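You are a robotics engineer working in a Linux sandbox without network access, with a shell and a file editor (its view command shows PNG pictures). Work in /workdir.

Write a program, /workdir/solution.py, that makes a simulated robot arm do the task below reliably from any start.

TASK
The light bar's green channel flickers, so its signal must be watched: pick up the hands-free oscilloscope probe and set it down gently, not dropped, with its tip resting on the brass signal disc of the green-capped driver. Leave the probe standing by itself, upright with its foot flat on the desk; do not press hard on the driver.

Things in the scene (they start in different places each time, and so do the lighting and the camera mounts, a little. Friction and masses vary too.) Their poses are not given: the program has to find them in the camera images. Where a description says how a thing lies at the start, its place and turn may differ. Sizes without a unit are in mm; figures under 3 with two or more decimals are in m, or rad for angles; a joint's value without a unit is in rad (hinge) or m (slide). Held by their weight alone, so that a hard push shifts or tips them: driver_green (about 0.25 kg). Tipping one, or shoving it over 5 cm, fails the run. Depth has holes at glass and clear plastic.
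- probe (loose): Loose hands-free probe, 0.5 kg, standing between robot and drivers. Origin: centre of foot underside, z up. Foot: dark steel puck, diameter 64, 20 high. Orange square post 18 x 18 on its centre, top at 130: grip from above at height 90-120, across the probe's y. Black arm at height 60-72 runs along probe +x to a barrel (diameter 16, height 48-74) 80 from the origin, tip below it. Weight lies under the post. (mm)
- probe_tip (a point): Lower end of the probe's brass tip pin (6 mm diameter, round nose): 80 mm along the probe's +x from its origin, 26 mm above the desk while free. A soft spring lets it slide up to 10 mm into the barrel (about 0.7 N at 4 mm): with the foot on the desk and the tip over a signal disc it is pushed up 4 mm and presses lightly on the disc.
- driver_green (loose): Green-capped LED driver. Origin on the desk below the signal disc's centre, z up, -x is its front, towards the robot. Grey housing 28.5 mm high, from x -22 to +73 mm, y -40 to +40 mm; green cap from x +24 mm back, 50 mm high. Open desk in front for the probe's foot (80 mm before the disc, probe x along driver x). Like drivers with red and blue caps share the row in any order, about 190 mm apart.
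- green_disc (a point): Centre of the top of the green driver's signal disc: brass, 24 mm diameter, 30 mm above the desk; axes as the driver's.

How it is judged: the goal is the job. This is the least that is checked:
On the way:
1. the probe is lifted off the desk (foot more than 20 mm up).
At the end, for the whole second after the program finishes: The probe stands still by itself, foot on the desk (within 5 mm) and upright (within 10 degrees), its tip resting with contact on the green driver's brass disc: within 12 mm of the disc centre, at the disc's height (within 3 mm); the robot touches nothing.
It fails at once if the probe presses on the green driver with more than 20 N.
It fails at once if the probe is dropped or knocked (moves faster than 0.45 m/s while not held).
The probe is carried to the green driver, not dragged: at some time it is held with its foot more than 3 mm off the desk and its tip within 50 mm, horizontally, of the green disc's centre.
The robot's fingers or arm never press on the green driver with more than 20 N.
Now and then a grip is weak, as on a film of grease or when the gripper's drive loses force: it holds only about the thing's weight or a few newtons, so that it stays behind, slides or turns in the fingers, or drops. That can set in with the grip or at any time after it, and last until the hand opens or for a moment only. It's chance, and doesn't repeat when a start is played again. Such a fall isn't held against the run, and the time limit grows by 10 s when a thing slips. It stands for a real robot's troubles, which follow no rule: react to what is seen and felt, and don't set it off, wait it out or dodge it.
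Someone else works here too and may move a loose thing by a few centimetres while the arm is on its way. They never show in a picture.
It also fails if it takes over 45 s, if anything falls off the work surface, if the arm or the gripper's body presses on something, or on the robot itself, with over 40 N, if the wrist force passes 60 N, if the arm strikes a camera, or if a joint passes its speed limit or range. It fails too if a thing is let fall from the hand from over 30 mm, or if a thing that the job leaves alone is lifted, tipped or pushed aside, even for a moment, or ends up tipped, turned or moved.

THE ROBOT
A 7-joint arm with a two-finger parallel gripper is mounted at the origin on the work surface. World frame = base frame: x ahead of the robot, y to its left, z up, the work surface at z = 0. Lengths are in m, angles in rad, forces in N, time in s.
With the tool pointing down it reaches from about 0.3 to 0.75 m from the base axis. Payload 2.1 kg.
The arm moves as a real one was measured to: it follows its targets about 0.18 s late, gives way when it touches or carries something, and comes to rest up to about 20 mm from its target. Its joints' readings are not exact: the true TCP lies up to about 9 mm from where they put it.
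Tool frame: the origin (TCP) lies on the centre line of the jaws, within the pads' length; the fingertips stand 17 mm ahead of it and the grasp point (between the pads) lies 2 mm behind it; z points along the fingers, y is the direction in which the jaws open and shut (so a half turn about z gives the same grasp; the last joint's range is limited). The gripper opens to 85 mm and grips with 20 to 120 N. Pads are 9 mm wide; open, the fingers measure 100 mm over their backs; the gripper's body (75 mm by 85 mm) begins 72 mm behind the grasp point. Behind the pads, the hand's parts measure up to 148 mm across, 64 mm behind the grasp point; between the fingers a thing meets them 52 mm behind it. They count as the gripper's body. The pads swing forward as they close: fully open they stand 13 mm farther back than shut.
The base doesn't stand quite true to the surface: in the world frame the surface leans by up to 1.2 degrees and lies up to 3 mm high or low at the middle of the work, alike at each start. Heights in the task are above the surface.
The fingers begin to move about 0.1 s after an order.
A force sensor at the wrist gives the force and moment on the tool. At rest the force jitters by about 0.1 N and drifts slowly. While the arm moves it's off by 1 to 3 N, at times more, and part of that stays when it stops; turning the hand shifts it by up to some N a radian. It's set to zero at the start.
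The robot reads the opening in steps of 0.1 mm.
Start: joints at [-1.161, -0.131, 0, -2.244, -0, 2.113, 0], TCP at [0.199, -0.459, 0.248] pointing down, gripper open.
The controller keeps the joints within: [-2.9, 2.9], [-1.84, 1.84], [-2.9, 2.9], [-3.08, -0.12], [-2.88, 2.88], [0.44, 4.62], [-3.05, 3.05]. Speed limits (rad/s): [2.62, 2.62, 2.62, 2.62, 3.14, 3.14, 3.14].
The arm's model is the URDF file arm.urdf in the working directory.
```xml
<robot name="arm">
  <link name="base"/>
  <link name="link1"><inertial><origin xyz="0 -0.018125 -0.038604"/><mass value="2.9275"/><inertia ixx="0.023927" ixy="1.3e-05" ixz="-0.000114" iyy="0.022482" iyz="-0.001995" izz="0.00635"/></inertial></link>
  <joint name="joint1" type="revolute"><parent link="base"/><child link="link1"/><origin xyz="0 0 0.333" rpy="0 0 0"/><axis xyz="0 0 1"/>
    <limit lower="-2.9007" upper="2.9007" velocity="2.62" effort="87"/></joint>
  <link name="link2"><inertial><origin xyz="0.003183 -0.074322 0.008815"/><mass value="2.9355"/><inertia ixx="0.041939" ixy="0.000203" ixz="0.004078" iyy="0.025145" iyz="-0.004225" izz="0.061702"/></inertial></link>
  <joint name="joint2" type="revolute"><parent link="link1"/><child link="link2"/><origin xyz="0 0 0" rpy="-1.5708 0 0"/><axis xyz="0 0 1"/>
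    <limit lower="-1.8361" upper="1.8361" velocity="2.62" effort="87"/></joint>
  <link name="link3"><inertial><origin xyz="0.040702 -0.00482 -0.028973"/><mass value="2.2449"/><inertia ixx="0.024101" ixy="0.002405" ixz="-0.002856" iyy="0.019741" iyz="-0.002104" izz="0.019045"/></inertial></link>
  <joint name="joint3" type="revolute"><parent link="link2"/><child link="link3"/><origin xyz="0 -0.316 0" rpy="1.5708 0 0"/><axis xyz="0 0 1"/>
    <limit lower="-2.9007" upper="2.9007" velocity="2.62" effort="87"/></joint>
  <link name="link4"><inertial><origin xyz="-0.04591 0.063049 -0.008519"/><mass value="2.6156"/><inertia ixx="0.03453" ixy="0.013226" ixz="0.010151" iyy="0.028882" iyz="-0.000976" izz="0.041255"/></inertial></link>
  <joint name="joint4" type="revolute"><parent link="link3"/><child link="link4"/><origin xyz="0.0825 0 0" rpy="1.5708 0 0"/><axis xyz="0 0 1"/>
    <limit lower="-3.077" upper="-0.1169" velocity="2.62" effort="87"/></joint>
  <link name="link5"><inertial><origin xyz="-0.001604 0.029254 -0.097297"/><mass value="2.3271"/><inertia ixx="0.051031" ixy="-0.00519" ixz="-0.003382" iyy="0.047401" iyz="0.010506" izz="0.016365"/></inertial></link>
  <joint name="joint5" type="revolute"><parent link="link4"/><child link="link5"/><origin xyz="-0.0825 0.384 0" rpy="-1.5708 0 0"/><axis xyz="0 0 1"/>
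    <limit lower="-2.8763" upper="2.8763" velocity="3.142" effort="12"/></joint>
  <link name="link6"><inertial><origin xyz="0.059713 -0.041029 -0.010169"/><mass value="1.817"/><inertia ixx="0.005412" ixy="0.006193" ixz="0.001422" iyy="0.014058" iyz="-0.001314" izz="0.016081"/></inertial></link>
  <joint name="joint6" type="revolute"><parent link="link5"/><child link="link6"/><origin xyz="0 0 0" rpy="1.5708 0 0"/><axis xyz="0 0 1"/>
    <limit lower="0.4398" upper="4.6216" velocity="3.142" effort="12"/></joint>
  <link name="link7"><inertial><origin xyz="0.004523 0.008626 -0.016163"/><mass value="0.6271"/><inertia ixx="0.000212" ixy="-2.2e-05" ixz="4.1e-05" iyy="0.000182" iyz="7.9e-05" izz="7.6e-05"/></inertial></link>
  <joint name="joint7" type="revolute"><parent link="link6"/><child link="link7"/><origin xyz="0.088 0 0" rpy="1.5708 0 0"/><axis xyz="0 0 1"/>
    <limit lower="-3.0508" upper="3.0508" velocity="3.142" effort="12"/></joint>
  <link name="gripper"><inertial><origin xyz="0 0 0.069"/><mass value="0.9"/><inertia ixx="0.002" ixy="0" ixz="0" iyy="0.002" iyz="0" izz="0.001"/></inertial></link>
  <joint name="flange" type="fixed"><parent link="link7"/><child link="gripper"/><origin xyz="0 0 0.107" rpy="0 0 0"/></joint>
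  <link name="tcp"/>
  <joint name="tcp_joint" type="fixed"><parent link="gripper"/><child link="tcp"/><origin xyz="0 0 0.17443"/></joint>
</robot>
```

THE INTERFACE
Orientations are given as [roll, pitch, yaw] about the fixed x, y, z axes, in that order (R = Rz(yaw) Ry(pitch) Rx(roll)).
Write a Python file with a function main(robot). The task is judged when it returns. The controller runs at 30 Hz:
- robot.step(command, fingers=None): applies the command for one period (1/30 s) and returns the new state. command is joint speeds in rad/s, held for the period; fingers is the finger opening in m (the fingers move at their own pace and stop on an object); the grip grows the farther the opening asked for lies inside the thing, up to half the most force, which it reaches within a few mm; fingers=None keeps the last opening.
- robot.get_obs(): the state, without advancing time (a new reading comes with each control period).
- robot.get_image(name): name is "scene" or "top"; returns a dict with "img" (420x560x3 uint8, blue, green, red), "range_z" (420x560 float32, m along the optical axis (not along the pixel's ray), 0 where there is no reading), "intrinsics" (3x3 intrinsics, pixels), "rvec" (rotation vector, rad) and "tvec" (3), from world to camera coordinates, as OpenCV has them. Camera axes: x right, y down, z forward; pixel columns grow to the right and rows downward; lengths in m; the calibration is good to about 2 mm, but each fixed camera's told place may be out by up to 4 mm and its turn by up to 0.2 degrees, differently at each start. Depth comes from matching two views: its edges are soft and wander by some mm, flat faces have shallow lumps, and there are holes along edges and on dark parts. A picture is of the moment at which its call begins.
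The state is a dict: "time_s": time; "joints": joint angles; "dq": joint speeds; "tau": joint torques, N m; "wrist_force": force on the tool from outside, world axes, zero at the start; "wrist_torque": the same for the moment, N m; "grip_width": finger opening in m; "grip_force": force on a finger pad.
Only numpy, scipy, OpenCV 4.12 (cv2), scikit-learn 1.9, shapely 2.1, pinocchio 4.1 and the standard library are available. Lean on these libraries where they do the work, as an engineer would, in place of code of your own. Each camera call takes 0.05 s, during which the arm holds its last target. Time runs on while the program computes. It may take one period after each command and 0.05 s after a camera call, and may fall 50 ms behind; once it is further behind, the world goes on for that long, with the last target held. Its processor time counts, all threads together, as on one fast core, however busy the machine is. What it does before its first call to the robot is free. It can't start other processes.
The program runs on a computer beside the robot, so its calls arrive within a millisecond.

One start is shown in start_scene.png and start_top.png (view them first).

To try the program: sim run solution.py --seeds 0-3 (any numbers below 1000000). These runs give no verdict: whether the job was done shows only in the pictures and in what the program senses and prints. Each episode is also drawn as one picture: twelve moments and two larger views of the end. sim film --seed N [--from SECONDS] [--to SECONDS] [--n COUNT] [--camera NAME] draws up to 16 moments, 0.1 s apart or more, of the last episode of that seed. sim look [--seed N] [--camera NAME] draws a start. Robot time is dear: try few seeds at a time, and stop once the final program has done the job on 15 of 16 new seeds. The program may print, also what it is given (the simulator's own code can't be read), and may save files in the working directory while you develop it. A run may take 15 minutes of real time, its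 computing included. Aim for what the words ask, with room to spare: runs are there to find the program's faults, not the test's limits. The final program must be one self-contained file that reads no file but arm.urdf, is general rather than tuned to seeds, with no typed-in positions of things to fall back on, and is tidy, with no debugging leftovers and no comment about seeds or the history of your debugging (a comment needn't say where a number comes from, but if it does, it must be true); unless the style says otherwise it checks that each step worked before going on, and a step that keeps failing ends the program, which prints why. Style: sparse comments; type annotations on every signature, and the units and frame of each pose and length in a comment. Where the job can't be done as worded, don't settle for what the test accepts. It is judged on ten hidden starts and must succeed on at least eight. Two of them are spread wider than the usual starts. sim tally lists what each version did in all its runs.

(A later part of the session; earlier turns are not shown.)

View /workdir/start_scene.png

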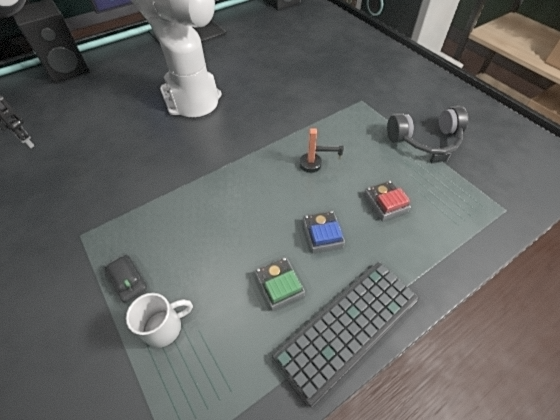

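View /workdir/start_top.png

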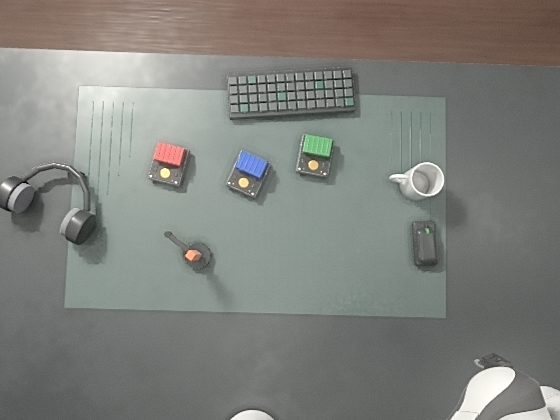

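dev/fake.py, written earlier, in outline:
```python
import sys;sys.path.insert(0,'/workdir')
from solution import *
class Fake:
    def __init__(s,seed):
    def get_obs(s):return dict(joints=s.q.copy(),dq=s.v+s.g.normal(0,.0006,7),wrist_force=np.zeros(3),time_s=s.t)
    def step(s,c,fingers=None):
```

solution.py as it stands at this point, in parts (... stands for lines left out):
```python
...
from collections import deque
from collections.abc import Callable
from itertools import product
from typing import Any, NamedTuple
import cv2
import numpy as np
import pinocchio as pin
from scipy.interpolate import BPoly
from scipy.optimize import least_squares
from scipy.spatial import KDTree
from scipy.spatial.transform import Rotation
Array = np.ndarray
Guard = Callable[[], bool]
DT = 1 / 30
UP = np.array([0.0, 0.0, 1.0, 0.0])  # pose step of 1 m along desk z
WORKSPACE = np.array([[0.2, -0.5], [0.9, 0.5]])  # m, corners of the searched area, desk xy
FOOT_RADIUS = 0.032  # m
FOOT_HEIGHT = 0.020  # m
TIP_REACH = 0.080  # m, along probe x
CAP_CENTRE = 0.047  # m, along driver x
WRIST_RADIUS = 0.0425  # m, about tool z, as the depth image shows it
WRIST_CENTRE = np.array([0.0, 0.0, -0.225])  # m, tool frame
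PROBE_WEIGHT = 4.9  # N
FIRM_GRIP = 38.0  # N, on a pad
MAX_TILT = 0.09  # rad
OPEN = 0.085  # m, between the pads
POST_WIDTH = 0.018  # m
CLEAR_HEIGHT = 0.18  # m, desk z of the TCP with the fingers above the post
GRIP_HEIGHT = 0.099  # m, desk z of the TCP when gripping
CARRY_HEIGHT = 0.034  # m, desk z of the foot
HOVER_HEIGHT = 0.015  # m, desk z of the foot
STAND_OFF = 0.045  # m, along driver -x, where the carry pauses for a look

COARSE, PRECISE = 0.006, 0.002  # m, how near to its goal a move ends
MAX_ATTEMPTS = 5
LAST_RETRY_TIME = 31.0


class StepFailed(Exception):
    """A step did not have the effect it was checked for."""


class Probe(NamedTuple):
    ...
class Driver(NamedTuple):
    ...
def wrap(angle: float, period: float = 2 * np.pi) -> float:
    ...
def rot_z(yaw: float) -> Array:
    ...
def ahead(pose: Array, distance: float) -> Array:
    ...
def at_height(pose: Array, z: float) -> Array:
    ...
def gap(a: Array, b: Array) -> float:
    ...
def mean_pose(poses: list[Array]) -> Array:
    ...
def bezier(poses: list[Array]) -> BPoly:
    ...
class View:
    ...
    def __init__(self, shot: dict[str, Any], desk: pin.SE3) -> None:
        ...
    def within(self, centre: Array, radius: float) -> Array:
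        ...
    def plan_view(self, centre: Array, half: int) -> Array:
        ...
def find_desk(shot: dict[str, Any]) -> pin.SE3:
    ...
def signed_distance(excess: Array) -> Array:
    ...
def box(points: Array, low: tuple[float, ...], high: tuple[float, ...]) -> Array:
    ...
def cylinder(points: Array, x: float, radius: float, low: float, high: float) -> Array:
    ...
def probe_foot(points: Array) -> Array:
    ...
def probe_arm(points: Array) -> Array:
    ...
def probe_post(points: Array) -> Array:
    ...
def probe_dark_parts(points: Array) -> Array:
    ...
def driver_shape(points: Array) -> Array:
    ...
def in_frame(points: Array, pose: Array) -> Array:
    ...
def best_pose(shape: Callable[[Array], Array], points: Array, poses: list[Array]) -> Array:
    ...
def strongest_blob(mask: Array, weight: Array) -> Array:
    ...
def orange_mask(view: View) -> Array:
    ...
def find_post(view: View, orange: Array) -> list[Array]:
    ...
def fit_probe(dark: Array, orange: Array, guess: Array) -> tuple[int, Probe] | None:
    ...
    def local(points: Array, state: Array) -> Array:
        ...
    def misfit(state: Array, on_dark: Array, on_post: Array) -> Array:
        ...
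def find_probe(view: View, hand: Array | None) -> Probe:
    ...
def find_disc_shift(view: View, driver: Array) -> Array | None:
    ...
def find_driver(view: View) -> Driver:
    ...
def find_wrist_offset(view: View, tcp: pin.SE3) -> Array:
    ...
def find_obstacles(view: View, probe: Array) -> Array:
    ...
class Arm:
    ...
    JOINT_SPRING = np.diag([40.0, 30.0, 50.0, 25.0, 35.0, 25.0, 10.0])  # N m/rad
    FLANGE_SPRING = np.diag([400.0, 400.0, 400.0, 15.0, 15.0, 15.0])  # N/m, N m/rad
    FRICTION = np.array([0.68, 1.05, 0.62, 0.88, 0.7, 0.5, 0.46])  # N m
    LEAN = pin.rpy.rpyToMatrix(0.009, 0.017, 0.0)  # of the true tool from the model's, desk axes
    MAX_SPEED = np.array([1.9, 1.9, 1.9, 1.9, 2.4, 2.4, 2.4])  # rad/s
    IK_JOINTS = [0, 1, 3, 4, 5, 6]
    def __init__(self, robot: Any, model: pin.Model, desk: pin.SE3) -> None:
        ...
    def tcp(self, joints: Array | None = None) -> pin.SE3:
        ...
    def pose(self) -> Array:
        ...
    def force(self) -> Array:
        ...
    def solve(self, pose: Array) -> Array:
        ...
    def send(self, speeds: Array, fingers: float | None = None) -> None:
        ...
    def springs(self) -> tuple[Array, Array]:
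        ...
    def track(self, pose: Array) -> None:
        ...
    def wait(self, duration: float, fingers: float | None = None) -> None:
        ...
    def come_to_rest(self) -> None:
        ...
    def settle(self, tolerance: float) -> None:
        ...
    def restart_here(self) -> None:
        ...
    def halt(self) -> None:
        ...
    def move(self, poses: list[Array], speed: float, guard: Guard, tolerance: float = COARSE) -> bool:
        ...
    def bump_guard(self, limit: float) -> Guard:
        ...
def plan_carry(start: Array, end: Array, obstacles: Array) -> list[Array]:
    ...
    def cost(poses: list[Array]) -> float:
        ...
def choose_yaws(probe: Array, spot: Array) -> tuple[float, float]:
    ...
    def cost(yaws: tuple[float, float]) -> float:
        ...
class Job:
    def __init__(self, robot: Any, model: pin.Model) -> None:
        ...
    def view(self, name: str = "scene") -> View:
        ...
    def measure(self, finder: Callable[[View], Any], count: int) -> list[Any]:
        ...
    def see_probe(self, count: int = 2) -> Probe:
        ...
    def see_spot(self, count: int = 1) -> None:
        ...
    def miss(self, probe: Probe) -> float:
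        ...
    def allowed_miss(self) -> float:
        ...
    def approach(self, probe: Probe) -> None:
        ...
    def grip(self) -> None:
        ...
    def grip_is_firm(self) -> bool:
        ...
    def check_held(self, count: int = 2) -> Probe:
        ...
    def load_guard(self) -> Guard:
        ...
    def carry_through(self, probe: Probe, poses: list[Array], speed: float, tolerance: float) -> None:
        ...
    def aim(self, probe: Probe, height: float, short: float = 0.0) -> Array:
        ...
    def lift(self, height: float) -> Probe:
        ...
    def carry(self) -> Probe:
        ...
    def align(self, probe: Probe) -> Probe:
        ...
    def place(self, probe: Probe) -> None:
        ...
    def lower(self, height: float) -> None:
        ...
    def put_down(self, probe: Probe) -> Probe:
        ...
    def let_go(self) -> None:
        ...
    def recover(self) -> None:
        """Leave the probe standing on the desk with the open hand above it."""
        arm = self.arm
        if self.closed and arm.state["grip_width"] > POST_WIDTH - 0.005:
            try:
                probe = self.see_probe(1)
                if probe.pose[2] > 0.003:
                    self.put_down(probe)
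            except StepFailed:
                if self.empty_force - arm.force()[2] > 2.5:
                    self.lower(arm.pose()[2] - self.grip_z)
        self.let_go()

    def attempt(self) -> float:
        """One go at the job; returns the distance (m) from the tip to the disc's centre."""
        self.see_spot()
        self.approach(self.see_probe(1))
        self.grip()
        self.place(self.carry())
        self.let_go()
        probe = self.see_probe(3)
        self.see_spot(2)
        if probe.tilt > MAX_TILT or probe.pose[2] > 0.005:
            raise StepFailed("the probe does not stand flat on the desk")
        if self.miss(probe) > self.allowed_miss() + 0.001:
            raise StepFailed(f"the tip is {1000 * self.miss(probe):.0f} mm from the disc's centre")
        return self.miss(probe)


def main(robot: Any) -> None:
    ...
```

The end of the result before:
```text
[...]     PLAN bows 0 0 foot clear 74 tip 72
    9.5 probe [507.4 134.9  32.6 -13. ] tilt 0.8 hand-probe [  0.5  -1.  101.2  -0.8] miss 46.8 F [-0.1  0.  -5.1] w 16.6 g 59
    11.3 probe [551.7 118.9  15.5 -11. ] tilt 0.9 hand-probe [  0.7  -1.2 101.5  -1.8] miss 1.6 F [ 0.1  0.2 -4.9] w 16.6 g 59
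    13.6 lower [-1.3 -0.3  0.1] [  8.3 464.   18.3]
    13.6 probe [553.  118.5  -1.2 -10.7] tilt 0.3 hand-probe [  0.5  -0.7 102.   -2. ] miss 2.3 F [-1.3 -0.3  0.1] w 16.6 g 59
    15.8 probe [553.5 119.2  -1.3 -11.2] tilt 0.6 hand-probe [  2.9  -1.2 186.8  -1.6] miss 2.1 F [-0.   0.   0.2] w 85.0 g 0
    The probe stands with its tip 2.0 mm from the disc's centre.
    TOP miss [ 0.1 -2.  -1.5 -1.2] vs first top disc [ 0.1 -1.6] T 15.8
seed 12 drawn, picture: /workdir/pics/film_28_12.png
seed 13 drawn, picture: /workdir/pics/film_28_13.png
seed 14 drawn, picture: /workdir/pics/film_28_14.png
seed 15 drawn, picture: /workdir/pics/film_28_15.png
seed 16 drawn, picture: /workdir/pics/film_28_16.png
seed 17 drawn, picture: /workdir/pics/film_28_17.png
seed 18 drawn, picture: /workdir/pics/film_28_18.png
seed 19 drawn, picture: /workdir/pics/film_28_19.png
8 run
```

```bash
cd /workdir; python3 - <<'E'
s=open('solution.py').read()
def rep(a,b,new):
    global s
    i=s.index(a);j=s.index(b,i);s=s[:i]+new+s[j:]
rep("            try:\n                probe = self.see_probe(1)","        self.let_go()\n\n    def attempt","""            loaded = self.empty_force - arm.force()[2] > PROBE_WEIGHT / 2
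            try:
                probe = self.see_probe(1)
                if loaded or probe.pose[2] > 0.003:
                    self.put_down(probe)
            except StepFailed:
                if loaded:
                    self.lower(arm.pose()[2] - self.grip_z)
""")
s=s.replace("LAST_RETRY_TIME = 31.0","LAST_RETRY_TIME = 31.0  # s")
open('solution.py','w').write(s)
E
cat > dev/ext.py <<'E'
from fake import *
import shapely
from shapely import affinity
g=np.random.default_rng(1);bad=0;cl=[];no=lambda:False;T=[]
for n in range(150):
    ds=[np.array([g.uniform(.52,.76),y+g.uniform(-.06,.06),0,g.uniform(-.6,.6)]) for y in(-.22,0,.22)]
    X,Y=np.meshgrid(np.arange(-.022,.074,.004),np.arange(-.04,.041,.004));L=np.c_[X.ravel(),Y.ravel(),np.where(X.ravel()>.024,.048,.028)]
    ob=np.vstack([L@rot_z(d[3]).T+d[:3] for d in ds]);tr=KDTree(ob[:,:2]);tt=KDTree(ob[ob[:,2]>.04,:2])
    p=np.array([g.uniform(.33,.58),g.uniform(-.3,.3),.034,g.uniform(-2.4,2.4)]);spot=ahead(ds[g.integers(3)],-.08)
    if tr.query(p[:2])[0]<.06 or tr.query(ahead(p,.08)[:2])[0]<.025 or p[0]>min(ds,key=lambda d:abs(d[1]-p[1]))[0]-.05 or tr.query(spot[:2])[0]<.05:continue
    y0,y1=choose_yaws(p,spot);end=at_height(ahead(spot,-.045),.034);end[3]=p[3]+y1-y0
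    x=plan_carry(p,end,ob);P=bezier([p,*x])(np.linspace(0,1,60));tip=P[:,:2]+.08*np.c_[np.cos(P[:,3]),np.sin(P[:,3])]
    cl.append([tr.query(P[:,:2])[0].min()-.032,tt.query(tip)[0].min()])
    r=Fake(n);a=Arm(r,M,pin.SE3.Identity())
    def step(c,fingers=None,r=r):r.q=r.q+c*DT;r.t+=DT;r.vm=max(getattr(r,'vm',0),abs(c).max());return r.get_obs()
    r.step=step;a.settle=lambda t:None
    try:
        ab=np.array([*p[:2],.18,y0]);m=(a.goal+ab)/2;m[:2]*=1+.5*gap(a.goal,ab);a.move([m,ab],.32,no);a.move([at_height(ab,.133)],.1,no)
        off=a.goal-p;a.move([q+off for q in x],.1,no);a.move([np.array([*spot[:2],.099,y1])],.1,no);T.append([r.t,r.vm])
    except StepFailed as e:print(e,p,spot,y0,y1)
cl=np.array(cl)*1000;print(len(cl),np.sort(cl[:,0])[:8],np.sort(cl[:,1])[:8],np.max(T,0))
E
cd dev; python3 ext.py; cd ..; awk 'length>104{print FILENAME": "FNR": "length}' solution.py; cat solution.py
```

```text
128 [12.3 21.5 25.4 26.5 26.6 27.8 28.4 31. ] [20.2 23.1 24.3 30.7 32.6 33.  33.7 39.1] [11.5  2.4]
solution.py: 559: 105
"""Stand the hands-free probe on the desk with its tip on the green driver's signal disc.

Lengths are in m, angles in rad, forces in N, times in s. The desk frame is the world frame
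levelled onto the desk (z = 0 on it). A pose is [x, y, z, yaw] in the desk frame. Wrist, probe and
driver are all measured with the scene camera, so that its mounting error cancels between them.
"""
from collections import deque
from collections.abc import Callable
from itertools import product
from typing import Any, NamedTuple

import cv2
import numpy as np
import pinocchio as pin
from scipy.interpolate import BPoly
from scipy.optimize import least_squares
from scipy.spatial import KDTree
from scipy.spatial.transform import Rotation

Array = np.ndarray
Guard = Callable[[], bool]

DT = 1 / 30
UP = np.array([0.0, 0.0, 1.0, 0.0])  # pose step of 1 m along desk z
WORKSPACE = np.array([[0.2, -0.5], [0.9, 0.5]])  # m, corners of the searched area, desk xy

FOOT_RADIUS = 0.032  # m
FOOT_HEIGHT = 0.020  # m
TIP_REACH = 0.080  # m, along probe x
CAP_CENTRE = 0.047  # m, along driver x
WRIST_RADIUS = 0.0425  # m, about tool z, as the depth image shows it
WRIST_CENTRE = np.array([0.0, 0.0, -0.225])  # m, tool frame
PROBE_WEIGHT = 4.9  # N
FIRM_GRIP = 38.0  # N, on a pad
MAX_TILT = 0.09  # rad

OPEN = 0.085  # m, between the pads
POST_WIDTH = 0.018  # m
CLEAR_HEIGHT = 0.18  # m, desk z of the TCP with the fingers above the post
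GRIP_HEIGHT = 0.099  # m, desk z of the TCP when gripping
CARRY_HEIGHT = 0.034  # m, desk z of the foot
HOVER_HEIGHT = 0.015  # m, desk z of the foot
STAND_OFF = 0.045  # m, along driver -x, where the carry pauses for a look

COARSE, PRECISE = 0.006, 0.002  # m, how near to its goal a move ends
MAX_ATTEMPTS = 5
LAST_RETRY_TIME = 31.0  # s


class StepFailed(Exception):
    """A step did not have the effect it was checked for."""


class Probe(NamedTuple):
    pose: Array  # centre of the foot's underside, desk frame
    tilt: float  # rad, from desk z


class Driver(NamedTuple):
    pose: Array  # below the disc's centre, desk frame, going by the depth image
    disc_shift: Array | None  # pose step (desk frame) to where the colour image shows the disc


def wrap(angle: float, period: float = 2 * np.pi) -> float:
    return (angle + period / 2) % period - period / 2


def rot_z(yaw: float) -> Array:
    return pin.rpy.rpyToMatrix(0.0, 0.0, float(yaw))


def ahead(pose: Array, distance: float) -> Array:
    """The pose (desk frame) moved by distance (m) along its own x."""
    return pose + distance * np.array([np.cos(pose[3]), np.sin(pose[3]), 0.0, 0.0])


def at_height(pose: Array, z: float) -> Array:
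    """The pose (desk frame) at desk height z (m)."""
    return pose + (z - pose[2]) * UP


def gap(a: Array, b: Array) -> float:
    """Horizontal distance (m) between two poses in the desk frame."""
    return float(np.linalg.norm(a[:2] - b[:2]))


def mean_pose(poses: list[Array]) -> Array:
    """Mean of nearby poses (desk frame)."""
    return np.mean([[*p[:3], poses[0][3] + wrap(p[3] - poses[0][3])] for p in poses], axis=0)


def bezier(poses: list[Array]) -> BPoly:
    """Curve over [0, 1] with the given control poses (desk frame)."""
    return BPoly(np.array(poses)[:, None, :], [0.0, 1.0])


# ---------------------------------------------------------------- perception


class View:
    """One picture with a point (m, desk frame, NaN at holes) for each pixel."""

    def __init__(self, shot: dict[str, Any], desk: pin.SE3) -> None:
        # desk: the desk frame's placement in the world frame (m)
        self.to_camera = pin.SE3(cv2.Rodrigues(shot["rvec"])[0], np.ravel(shot["tvec"])) * desk
        self.intrinsics = shot["intrinsics"]
        self.image = shot["img"].astype(np.float32)
        self.depth = shot["range_z"]
        rows, cols = np.indices(self.depth.shape)
        z = np.where(self.depth > 0, self.depth, np.nan)
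        rays = np.dstack([cols * z, rows * z, z]).reshape(-1, 3)
        rotation = self.to_camera.rotation
        points = rays @ (np.linalg.inv(self.intrinsics).T @ rotation)
        self.points = (points - self.to_camera.translation @ rotation).reshape(*z.shape, 3)
        self.x, self.y, self.z = self.points.transpose(2, 0, 1)
        (x0, y0), (x1, y1) = WORKSPACE
        self.inside = (self.x > x0) & (self.x < x1) & (self.y > y0) & (self.y < y1)

    def within(self, centre: Array, radius: float) -> Array:
        """Mask of the pixels horizontally within radius (m) of centre (m, desk frame)."""
        return (self.x - centre[0]) ** 2 + (self.y - centre[1]) ** 2 < radius**2

    def plan_view(self, centre: Array, half: int) -> Array:
        """The level plane through centre (m, desk frame) at 1 mm a pixel; columns x, rows y."""
        basis = self.to_camera.rotation[:, :2] * 0.001
        corner = self.to_camera.act(centre) - half * basis.sum(axis=1)
        homography = self.intrinsics @ np.column_stack([basis, corner])
        return cv2.warpPerspective(self.image, homography, (2 * half + 1,) * 2,
                                   flags=cv2.INTER_LINEAR | cv2.WARP_INVERSE_MAP)


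def find_desk(shot: dict[str, Any]) -> pin.SE3:
    """The desk frame's placement in the world frame (m), as this camera sees it."""
    view = View(shot, pin.SE3.Identity())
    points = view.points[view.inside & (view.x < 0.75) & (np.abs(view.z) < 0.03)][::7]
    if len(points) < 500:
        raise StepFailed("the desk is not in view")
    design = np.column_stack([points[:, :2], np.ones(len(points))])
    a, b, c = least_squares(lambda k: design @ k - points[:, 2], np.zeros(3),
                            loss="cauchy", f_scale=0.002).x
    tilt = Rotation.align_vectors([[-a, -b, 1.0]], [[0.0, 0.0, 1.0]])[0]
    return pin.SE3(tilt.as_matrix(), np.array([0.0, 0.0, c]))


def signed_distance(excess: Array) -> Array:
    return np.linalg.norm(np.maximum(excess, 0), axis=1) + np.minimum(excess.max(axis=1), 0)


def box(points: Array, low: tuple[float, ...], high: tuple[float, ...]) -> Array:
    """Signed distance (m) to the box between two corners (m, in the points' frame)."""
    return signed_distance(np.maximum(np.array(low) - points, points - np.array(high)))


def cylinder(points: Array, x: float, radius: float, low: float, high: float) -> Array:
    """Signed distance (m) to an upright cylinder at (x, 0) (m, in the points' frame)."""
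    radial = np.hypot(points[:, 0] - x, points[:, 1]) - radius
    axial = np.maximum(low - points[:, 2], points[:, 2] - high)
    return signed_distance(np.column_stack([radial, axial]))


def probe_foot(points: Array) -> Array:
    """Signed distance (m) from points (m, probe frame) to the foot."""
    return cylinder(points, 0.0, FOOT_RADIUS, 0.0, FOOT_HEIGHT)


def probe_arm(points: Array) -> Array:
    """Signed distance (m) from points (m, probe frame) to the arm and barrel."""
    return np.minimum(box(points, (0.009, -0.005, 0.060), (TIP_REACH, 0.005, 0.072)),
                      cylinder(points, TIP_REACH, 0.008, 0.048, 0.074))


def probe_post(points: Array) -> Array:
    """Signed distance (m) from points (m, probe frame) to the post."""
    return box(points, (-0.009, -0.009, 0.0), (0.009, 0.009, 0.130))


def probe_dark_parts(points: Array) -> Array:
    """Signed distance (m) from points (m, probe frame) to the foot, arm and barrel."""
    return np.minimum(probe_foot(points), probe_arm(points))


def driver_shape(points: Array) -> Array:
    """Signed distance (m) from points (m, driver frame) to the housing and cap."""
    return np.minimum(box(points, (-0.022, -0.040, -0.02), (0.073, 0.040, 0.0285)),
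                      box(points, (0.024, -0.034, 0.0), (0.070, 0.034, 0.048)))


def in_frame(points: Array, pose: Array) -> Array:
    """Points (m, desk frame) expressed in the frame of a pose."""
    return (points - pose[:3]) @ rot_z(pose[3])


def best_pose(shape: Callable[[Array], Array], points: Array, poses: list[Array]) -> Array:
    """The pose (desk frame) that lays the shape closest onto the points (m, desk frame)."""
    return max(poses, key=lambda p: np.exp(-(shape(in_frame(points, p)) / 0.004) ** 2).sum())


def strongest_blob(mask: Array, weight: Array) -> Array:
    labels = cv2.connectedComponents(mask.astype(np.uint8))[1]
    sums = np.bincount(labels[mask], weight[mask], minlength=1)
    return mask & (labels == sums.argmax())


def orange_mask(view: View) -> Array:
    blue, green, red = view.image.transpose(2, 0, 1)
    warmth = red - blue
    return (warmth > 0.15 * red + 8) & (green - blue > 0.12 * warmth) & (red - green > 0.3 * warmth)


def find_post(view: View, orange: Array) -> list[Array]:
    """Rough xy (m, desk frame) of the orange post, as a list that is empty if it is hidden."""
    post = strongest_blob(orange & view.inside & (view.z > 0.058) & (view.z < 0.19),
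                          view.image[..., 2] - view.image[..., 0])
    return [np.median(view.points[post, :2], axis=0)] if post.sum() >= 10 else []


def fit_probe(dark: Array, orange: Array, guess: Array) -> tuple[int, Probe] | None:
    """Fit the probe's shape to points (m, desk frame) about a guessed xy; count those it explains."""
    radial = np.linalg.norm(dark[:, :2] - guess, axis=1)
    pose = best_pose(lambda p: p[:, 2] - FOOT_HEIGHT, dark[(radial > 0.014) & (radial < 0.03)],
                     [np.array([*guess, z, 0.0]) for z in np.arange(0.0, 0.06, 0.004)])
    level = (radial > 0.025) & (radial < 0.11) & (np.abs(dark[:, 2] - pose[2] - 0.067) < 0.014)
    pose = best_pose(probe_arm, dark[level],
                     [np.array([*pose[:3], yaw]) for yaw in np.arange(-np.pi, np.pi, 0.1)])

    def local(points: Array, state: Array) -> Array:
        # state: pose, then roll and pitch (rad)
        return (points - state[:3]) @ pin.rpy.rpyToMatrix(state[4], state[5], state[3])

    def misfit(state: Array, on_dark: Array, on_post: Array) -> Array:
        return np.concatenate([probe_dark_parts(local(on_dark, state)),
                               probe_post(local(on_post, state)), 0.1 * state[4:]])

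    state = np.append(pose, [0.0, 0.0])
    for gate in (0.014, 0.007):  # m
        on_dark = dark[probe_dark_parts(local(dark, state)) < gate]
        on_post = orange[probe_post(local(orange, state)) < gate]
        if len(on_dark) < 50:
            return None
        fit = least_squares(misfit, state, args=(on_dark, on_post), loss="soft_l1", f_scale=0.001,
                            x_scale=[1, 1, 1, 15, 15, 15], ftol=1e-4, max_nfev=25)
        state = fit.x
    fitted = local(on_dark, state)
    if min((np.abs(part(fitted)) < 0.004).sum() for part in (probe_foot, probe_arm)) < 15:
        return None
    return int((np.abs(fit.fun) < 0.002).sum()), Probe(state[:4], float(np.hypot(*state[4:])))


def find_probe(view: View, hand: Array | None) -> Probe:
    """The probe; hand is the TCP's pose (desk frame) if the fingers are down at the post."""
    orange = orange_mask(view)
    guesses, ceiling = find_post(view, orange), 0.14  # m, desk z
    if hand is not None:
        guesses, ceiling = [*guesses, hand[:2]], hand[2] - 0.022
    fits = []
    for guess in guesses:
        # Start behind the post: from in front, its near face can be taken for its far face.
        away = guess - view.to_camera.inverse().translation[:2]
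        guess = guess + 0.01 * away / max(np.linalg.norm(away), 0.2)
        around = view.within(guess, 0.12) & (view.z > 0.011)
        fits.append(fit_probe(view.points[around & ~orange & (view.z < ceiling)],
                              view.points[around & orange], guess))
    if not any(fits):
        raise StepFailed("no upright probe is in view")
    return max(filter(None, fits), key=lambda fit: fit[0])[1]


def find_disc_shift(view: View, driver: Array) -> Array | None:
    """Pose step (desk frame) from a driver's pose to its brass disc, if that is in plain view."""
    patch = view.plan_view(np.array([*driver[:2], 0.030]), 24)
    brass = patch[..., 2] - 0.5 * patch[..., 0]
    disc = np.clip(12.5 - np.hypot(*np.mgrid[-16:17, -16:17]), 0, 1).astype(np.float32)
    _, score, _, peak = cv2.minMaxLoc(cv2.matchTemplate(brass, disc, cv2.TM_CCOEFF_NORMED))
    if score < 0.88:
        return None
    return 0.001 * np.array([peak[0] - 8, peak[1] - 8, 0, 0])


def find_driver(view: View) -> Driver:
    blue, green, red = view.image.transpose(2, 0, 1)
    greenness = green - np.maximum(red, blue)
    cap = strongest_blob(view.inside & (greenness > 10) & (np.abs(view.z - 0.05) < 0.009), greenness)
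    if cap.sum() < 80:
        raise StepFailed("the green cap is not in view")
    centre = view.points[cap].mean(axis=0)
    points = view.points[view.within(centre, 0.09) & (view.z > 0.015) & (view.z < 0.055)][::2]
    pose = best_pose(driver_shape, points, [ahead(np.array([*centre[:2], 0.0, yaw]), -CAP_CENTRE)
                                            for yaw in np.arange(-np.pi, np.pi, 0.15)])
    near = points[driver_shape(in_frame(points, pose)) < 0.008]
    fit = least_squares(lambda p: driver_shape(in_frame(near, p)), pose, loss="soft_l1",
                        f_scale=0.001, x_scale=[1, 1, 1, 15], ftol=1e-4, max_nfev=25)
    if np.median(np.abs(fit.fun)) > 0.003:
        raise StepFailed("the depth image does not match a driver")
    return Driver(at_height(fit.x, 0.0), find_disc_shift(view, fit.x))


def find_wrist_offset(view: View, tcp: pin.SE3) -> Array:
    """Pose step (desk frame) from where the joints put the tool's axis to where it is seen."""
    points = view.points[view.within(tcp.translation, 0.07)]
    x, y, z = ((points - tcp.translation) @ tcp.rotation).T  # m, tool frame
    on_bracket = (z > -0.224) & (x + y > 0)
    ring = np.column_stack([x, y])[(z > -0.238) & (z < -0.192) & ~on_bracket]
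    if len(ring) < 30:
        return np.zeros(4)
    fit = least_squares(lambda c: np.linalg.norm(ring - c, axis=1) - WRIST_RADIUS, np.zeros(2),
                        loss="cauchy", f_scale=0.0015)
    if np.linalg.norm(fit.x) > 0.02:
        return np.zeros(4)
    return np.array([*tcp.rotation[:2, :2] @ fit.x, 0.0, 0.0])


def find_obstacles(view: View, probe: Array) -> Array:
    """Points (m, desk frame) on things near the desk, other than the held probe and the hand."""
    smooth = cv2.morphologyEx(view.depth, cv2.MORPH_GRADIENT, np.ones((3, 3))) < 0.016
    hand = view.within(probe, 0.09) & (view.z > 0.07)
    points = view.points[view.inside & smooth & ~hand & (view.z > 0.016) & (view.z < 0.14)]
    local = in_frame(points, probe)
    return points[np.minimum(probe_dark_parts(local), probe_post(local)) > 0.02]


# ---------------------------------------------------------------- motion


class Arm:
    """Moves the downward-pointing tool, offsetting the joint targets against friction and sag.

    The arm acts as springs, at the joints and at the flange, between its targets and its joints.
< truncated lines 330-427 >
...        self.trim = np.clip(self.trim + 0.8 * self.springs()[0] @ error, -4.0, 4.0)
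            self.direction = wanted
            self.come_to_rest()

    def restart_here(self) -> None:
        """Make the measured pose the goal."""
        self.goal = self.pose()
        self.reference = self.solve(self.goal)

    def halt(self) -> None:
        """Break off a move and take the push off the joints."""
        self.restart_here()
        self.direction = np.zeros(7)
        self.come_to_rest()

    def move(self, poses: list[Array], speed: float, guard: Guard, tolerance: float = COARSE) -> bool:
        """Follow a curve to the last pose (desk frame) at a mean speed (m/s) unless guard fires."""
        curve = bezier([self.goal, *poses])
        steps = np.diff(curve(np.linspace(0, 1, 20)), axis=0)
        length, turn = np.linalg.norm(steps[:, :3], axis=1).sum(), np.abs(steps[:, 3]).sum()
        duration = 0.3 + max(length / speed, turn / min(1.0, 7 * speed))
        t = np.linspace(0, 1, round(duration / DT) + 1)[1:]
        for pose in curve(t**3 * (10 - 15 * t + 6 * t**2)):
            self.track(pose)
            if guard():
                self.halt()
                return False
        self.settle(tolerance)
        return True

    def bump_guard(self, limit: float) -> Guard:
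        start = self.force()
        return lambda: bool(np.linalg.norm(self.force() - start) > limit)


def plan_carry(start: Array, end: Array, obstacles: Array) -> list[Array]:
    """Control poses of the probe (desk frame) that keep foot and tip over low, open ground.

    The obstacles are points (m, desk frame).
    """
    for_foot = KDTree(obstacles[:, :2])
    for_tip = KDTree(obstacles[obstacles[:, 2] > 0.038, :2])

    def cost(poses: list[Array]) -> float:
        path = bezier([start, *poses])(np.linspace(0, 1, 30))
        foot = path[:, :2]
        tip = foot + TIP_REACH * np.column_stack([np.cos(path[:, 3]), np.sin(path[:, 3])])
        lacking = (np.maximum(FOOT_RADIUS + 0.03 - for_foot.query(foot, distance_upper_bound=0.1)[0], 0)
                   + np.maximum(0.03 - for_tip.query(tip, distance_upper_bound=0.1)[0], 0)
                   + np.maximum(0.32 - np.linalg.norm(foot, axis=1), 0))
        return np.linalg.norm(np.diff(foot, axis=0), axis=1).sum() + 100 * (lacking**2).sum()

    back = ahead(end, -1.0) - end
    bows = (0.0, 0.05, 0.1, 0.16, 0.24)  # m, away from the row of drivers
    return min(([start + a * back, end + b * back, end] for a, b in product(bows, bows)), key=cost)


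def choose_yaws(probe: Array, spot: Array) -> tuple[float, float]:
    """Tool yaws (rad, desk frame) for gripping at probe and setting down at spot (desk poses)."""
    turn = wrap(spot[3] - probe[3])

    def cost(yaws: tuple[float, float]) -> float:
        last_joint = max(abs(np.arctan2(p[1], p[0]) - yaw) for p, yaw in zip((probe, spot), yaws))
        return 100 * max(last_joint - 2.9, 0) + abs(yaws[1] - yaws[0]) + abs(yaws[1])

    grips = wrap(probe[3]) + np.pi * np.arange(-2, 3)
    turns = (turn, turn - np.copysign(2 * np.pi, turn))
    return min(((grip, grip + t) for grip, t in product(grips, turns)), key=cost)


# ---------------------------------------------------------------- the job


class Job:
    def __init__(self, robot: Any, model: pin.Model) -> None:
        self.robot = robot
        self.desks = {name: find_desk(robot.get_image(name)) for name in ("scene", "top")}
        self.arm = Arm(robot, model, self.desks["scene"])
        self.closed = False
        self.spot = np.zeros(4)  # where the probe is to stand, desk frame
        self.disc_shift = np.zeros(4)  # the last one seen, desk frame
        self.spot_yaw = 0.0  # rad, desk frame, of the tool when it stands there
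        self.grip_z = GRIP_HEIGHT  # m, TCP above the foot's underside
        self.empty_force = 0.0  # world z, at the wrist

    def view(self, name: str = "scene") -> View:
        return View(self.robot.get_image(name), self.desks[name])

    def measure(self, finder: Callable[[View], Any], count: int) -> list[Any]:
        """Results of finder on count fresh pictures; two bad pictures are put up with."""
        results: list[Any] = []
        failures = 0
        while len(results) < count:
            try:
                results.append(finder(self.view()))
            except StepFailed:
                failures += 1
                if failures > 2:
                    raise
        return results

    def see_probe(self, count: int = 2) -> Probe:
        pose = self.arm.pose()
        hand = pose if self.closed or pose[2] < CLEAR_HEIGHT - 0.015 else None
        fits = self.measure(lambda view: find_probe(view, hand), count)
        return Probe(mean_pose([fit.pose for fit in fits]), float(np.mean([fit.tilt for fit in fits])))

    def see_spot(self, count: int = 1) -> None:
        drivers = self.measure(find_driver, count)
        shifts = [driver.disc_shift for driver in drivers if driver.disc_shift is not None]
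        if shifts:
            self.disc_shift = np.mean(shifts, axis=0)
        spot = ahead(mean_pose([driver.pose for driver in drivers]) + self.disc_shift, -TIP_REACH)
        self.spot_yaw += wrap(spot[3] - self.spot[3])
        self.spot = spot

    def miss(self, probe: Probe) -> float:
        """Horizontal distance (m) from the probe's tip to the disc's centre."""
        return gap(ahead(probe.pose, TIP_REACH), ahead(self.spot, TIP_REACH))

    def allowed_miss(self) -> float:
        """Largest miss (m) not worth another try; the disc's radius is 0.012 m."""
        return 0.006 if self.arm.state["time_s"] < LAST_RETRY_TIME else 0.009

    def approach(self, probe: Probe) -> None:
        """Bring the open fingers above the post, following it if it is moved meanwhile."""
        for _ in range(4):
            yaw, self.spot_yaw = choose_yaws(probe.pose, self.spot)
            above = np.array([*probe.pose[:2], CLEAR_HEIGHT, yaw])
            middle = (self.arm.goal + above) / 2  # pushed outwards, to swing round the base
            middle[:2] *= 1 + 0.5 * gap(self.arm.goal, above)
            if not self.arm.move([middle, above], 0.32, self.arm.bump_guard(20.0)):
                raise StepFailed("the arm met something on its way to the probe")
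            before, probe = probe, self.see_probe(1)
            if gap(probe.pose, before.pose) < 0.008 and abs(wrap(probe.pose[3] - before.pose[3])) < 0.15:
                return
        raise StepFailed("the probe keeps moving")

    def grip(self) -> None:
        arm = self.arm
        if not arm.move([at_height(arm.goal, GRIP_HEIGHT)], 0.11, arm.bump_guard(9.0)):
            raise StepFailed("a finger met something on the way down")
        offset = np.mean(self.measure(lambda view: find_wrist_offset(view, arm.tcp()), 2), axis=0)
        probe = self.see_probe(3)
        yaw = arm.goal[3] + wrap(probe.pose[3] - arm.goal[3], np.pi)
        centred = np.array([*probe.pose[:2], GRIP_HEIGHT, yaw]) - offset
        if gap(centred, arm.goal) > 0.025 or abs(yaw - arm.goal[3]) > 0.4:
            raise StepFailed("the post is no longer between the fingers")
        if not arm.move([centred], 0.06, arm.bump_guard(9.0), PRECISE):
            raise StepFailed("a finger met something beside the post")
        arm.wait(0.3, POST_WIDTH + 0.022)
        self.empty_force = arm.force()[2]
        self.closed = True
        for opening in np.linspace(POST_WIDTH + 0.022, POST_WIDTH - 0.012, 16):
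            arm.wait(DT, opening)
        arm.wait(0.3)
        self.grip_z = arm.pose()[2]
        if not self.grip_is_firm():
            raise StepFailed("the fingers have no firm hold on the post")

    def grip_is_firm(self) -> bool:
        state = self.arm.state
        return abs(state["grip_width"] - POST_WIDTH) < 0.005 and state["grip_force"] > FIRM_GRIP

    def check_held(self, count: int = 2) -> Probe:
        """The probe as seen, provided that it still sits in the fingers as it was gripped."""
        if not self.grip_is_firm():
            raise StepFailed("the grip gave way")
        probe = self.see_probe(count)
        if self.arm.pose()[2] - probe.pose[2] > self.grip_z + 0.009:
            raise StepFailed("the probe slid in the fingers")
        if probe.tilt > MAX_TILT:
            raise StepFailed("the probe turned in the fingers")
        return probe

    def load_guard(self) -> Guard:
        """Fires on a knock, a weak grip, or when the probe's weight leaves the hand."""
        arm, start, bump = self.arm, self.arm.force()[2], self.arm.bump_guard(10.0)
        return lambda: bool(bump() or arm.force()[2] - start > 3.0 or not self.grip_is_firm())

    def carry_through(self, probe: Probe, poses: list[Array], speed: float, tolerance: float) -> None:
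        """Move the held probe along control poses (desk frame) at a mean speed (m/s).

        The move ends within tolerance (m), or early if the load changes: look before going on.
        """
        offset = self.arm.pose() - probe.pose
        self.arm.move([pose + offset for pose in poses], speed, self.load_guard(), tolerance)

    def aim(self, probe: Probe, height: float, short: float = 0.0) -> Array:
        """Probe pose (desk frame) at height (m) over the spot, short (m) of it along driver x."""
        yaw = probe.pose[3] + self.spot_yaw - self.arm.pose()[3]
        tip = ahead(self.spot, TIP_REACH - short)
        return ahead(np.array([*tip[:2], height, yaw]), -TIP_REACH)

    def lift(self, height: float) -> Probe:
        """Raise the foot to height (m, desk z)."""
        arm = self.arm
        arm.payload = PROBE_WEIGHT
        caught = arm.bump_guard(18.0)
        if not arm.move([at_height(arm.goal, self.grip_z + height)], 0.06,
                        lambda: caught() or not self.grip_is_firm()):
            raise StepFailed("the probe is caught on something" if self.grip_is_firm()
                             else "the grip gave way")
        return self.check_held()

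    def carry(self) -> Probe:
        """Lift the probe and bring it to a halt in front of the green driver."""
        probe = self.lift(CARRY_HEIGHT)
        for _ in range(6):
            self.see_spot()
            end = self.aim(probe, CARRY_HEIGHT, STAND_OFF)
            arrived = gap(probe.pose, end) < 0.02 or self.miss(probe) < 0.025
            if arrived and abs(probe.pose[3] - end[3]) < 0.25:
                return probe
            obstacles = np.vstack([find_obstacles(self.view(name), probe.pose) for name in self.desks])
            self.carry_through(probe, plan_carry(probe.pose, end, obstacles), 0.10, COARSE)
            probe = self.check_held()
        raise StepFailed("the probe does not arrive at the driver")

    def align(self, probe: Probe) -> Probe:
        """Hold the probe just off the desk with its tip over the disc."""
        for allowed in (0.003, 0.004, 0.005, 0.006):  # m
            end = self.aim(probe, HOVER_HEIGHT)
            self.carry_through(probe, [at_height(end, probe.pose[2]), end], 0.06, PRECISE)
            probe = self.check_held(3)
            self.see_spot(2)
            if self.miss(probe) < allowed:
                return probe
            if self.miss(probe) > 0.015:
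                probe = self.carry()
        raise StepFailed("the tip does not come to rest over the disc")

    def place(self, probe: Probe) -> None:
        """Stand the probe, still held, with its tip on the disc."""
        for _ in range(3):
            probe = self.put_down(self.align(probe))
            self.see_spot(2)
            if self.miss(probe) < self.allowed_miss():
                return
            probe = self.carry()
        raise StepFailed("the tip keeps landing off the disc's centre")

    def lower(self, height: float) -> None:
        """Lower the probe from height (m, desk z of its foot) until something takes its weight."""
        arm = self.arm
        start, desk = arm.force()[2], arm.pose()[2] - height
        while (arm.force()[2] - start < 4.0 and arm.pose()[2] > desk - 0.006
               and arm.goal[2] > desk - 0.02):
            speed = np.interp(arm.goal[2] - desk, [0.004, 0.016], [0.012, 0.035])
            arm.track(arm.goal - speed * DT * UP)
        arm.wait(0.25)
        arm.restart_here()

    def put_down(self, probe: Probe) -> Probe:
        for _ in range(3):
            self.lower(max(probe.pose[2], 0.0))
            probe = self.see_probe()
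            if probe.pose[2] < 0.003 + FOOT_RADIUS * probe.tilt:
                return probe
        raise StepFailed("the foot does not reach the desk")

    def let_go(self) -> None:
        arm = self.arm
        if self.closed:
            for opening in np.linspace(arm.state["grip_width"] - 0.004, POST_WIDTH + 0.012, 12):
                arm.wait(DT, max(opening, 0.0))
            arm.wait(0.5, OPEN)
            self.closed, arm.payload = False, 0.0
        if arm.goal[2] < CLEAR_HEIGHT - 0.005:
            arm.restart_here()
            if not arm.move([at_height(arm.goal, CLEAR_HEIGHT)], 0.12, arm.bump_guard(20.0)):
                raise StepFailed("the open hand is caught on something")

    def recover(self) -> None:
        """Leave the probe standing on the desk with the open hand above it."""
        arm = self.arm
        if self.closed and arm.state["grip_width"] > POST_WIDTH - 0.005:
            loaded = self.empty_force - arm.force()[2] > PROBE_WEIGHT / 2
            try:
                probe = self.see_probe(1)
                if loaded or probe.pose[2] > 0.003:
                    self.put_down(probe)
            except StepFailed:
                if loaded:
                    self.lower(arm.pose()[2] - self.grip_z)
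        self.let_go()

    def attempt(self) -> float:
        """One go at the job; returns the distance (m) from the tip to the disc's centre."""
        self.see_spot()
        self.approach(self.see_probe(1))
        self.grip()
        self.place(self.carry())
        self.let_go()
        probe = self.see_probe(3)
        self.see_spot(2)
        if probe.tilt > MAX_TILT or probe.pose[2] > 0.005:
            raise StepFailed("the probe does not stand flat on the desk")
        if self.miss(probe) > self.allowed_miss() + 0.001:
            raise StepFailed(f"the tip is {1000 * self.miss(probe):.0f} mm from the disc's centre")
        return self.miss(probe)


def main(robot: Any) -> None:
    model = pin.buildModelFromUrdf("arm.urdf")
    try:
        job = Job(robot, model)
        for number in range(1, MAX_ATTEMPTS + 1):
            try:
                miss = job.attempt()
            except StepFailed as failure:
                print(f"Attempt {number} failed: {failure}.")
                job.recover()
            else:
                print(f"The probe stands with its tip {1000 * miss:.1f} mm from the disc's centre.")
                return
        print(f"Giving up after {MAX_ATTEMPTS} failed attempts.")
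    except StepFailed as failure:
        print(f"Giving up: {failure}.")
```

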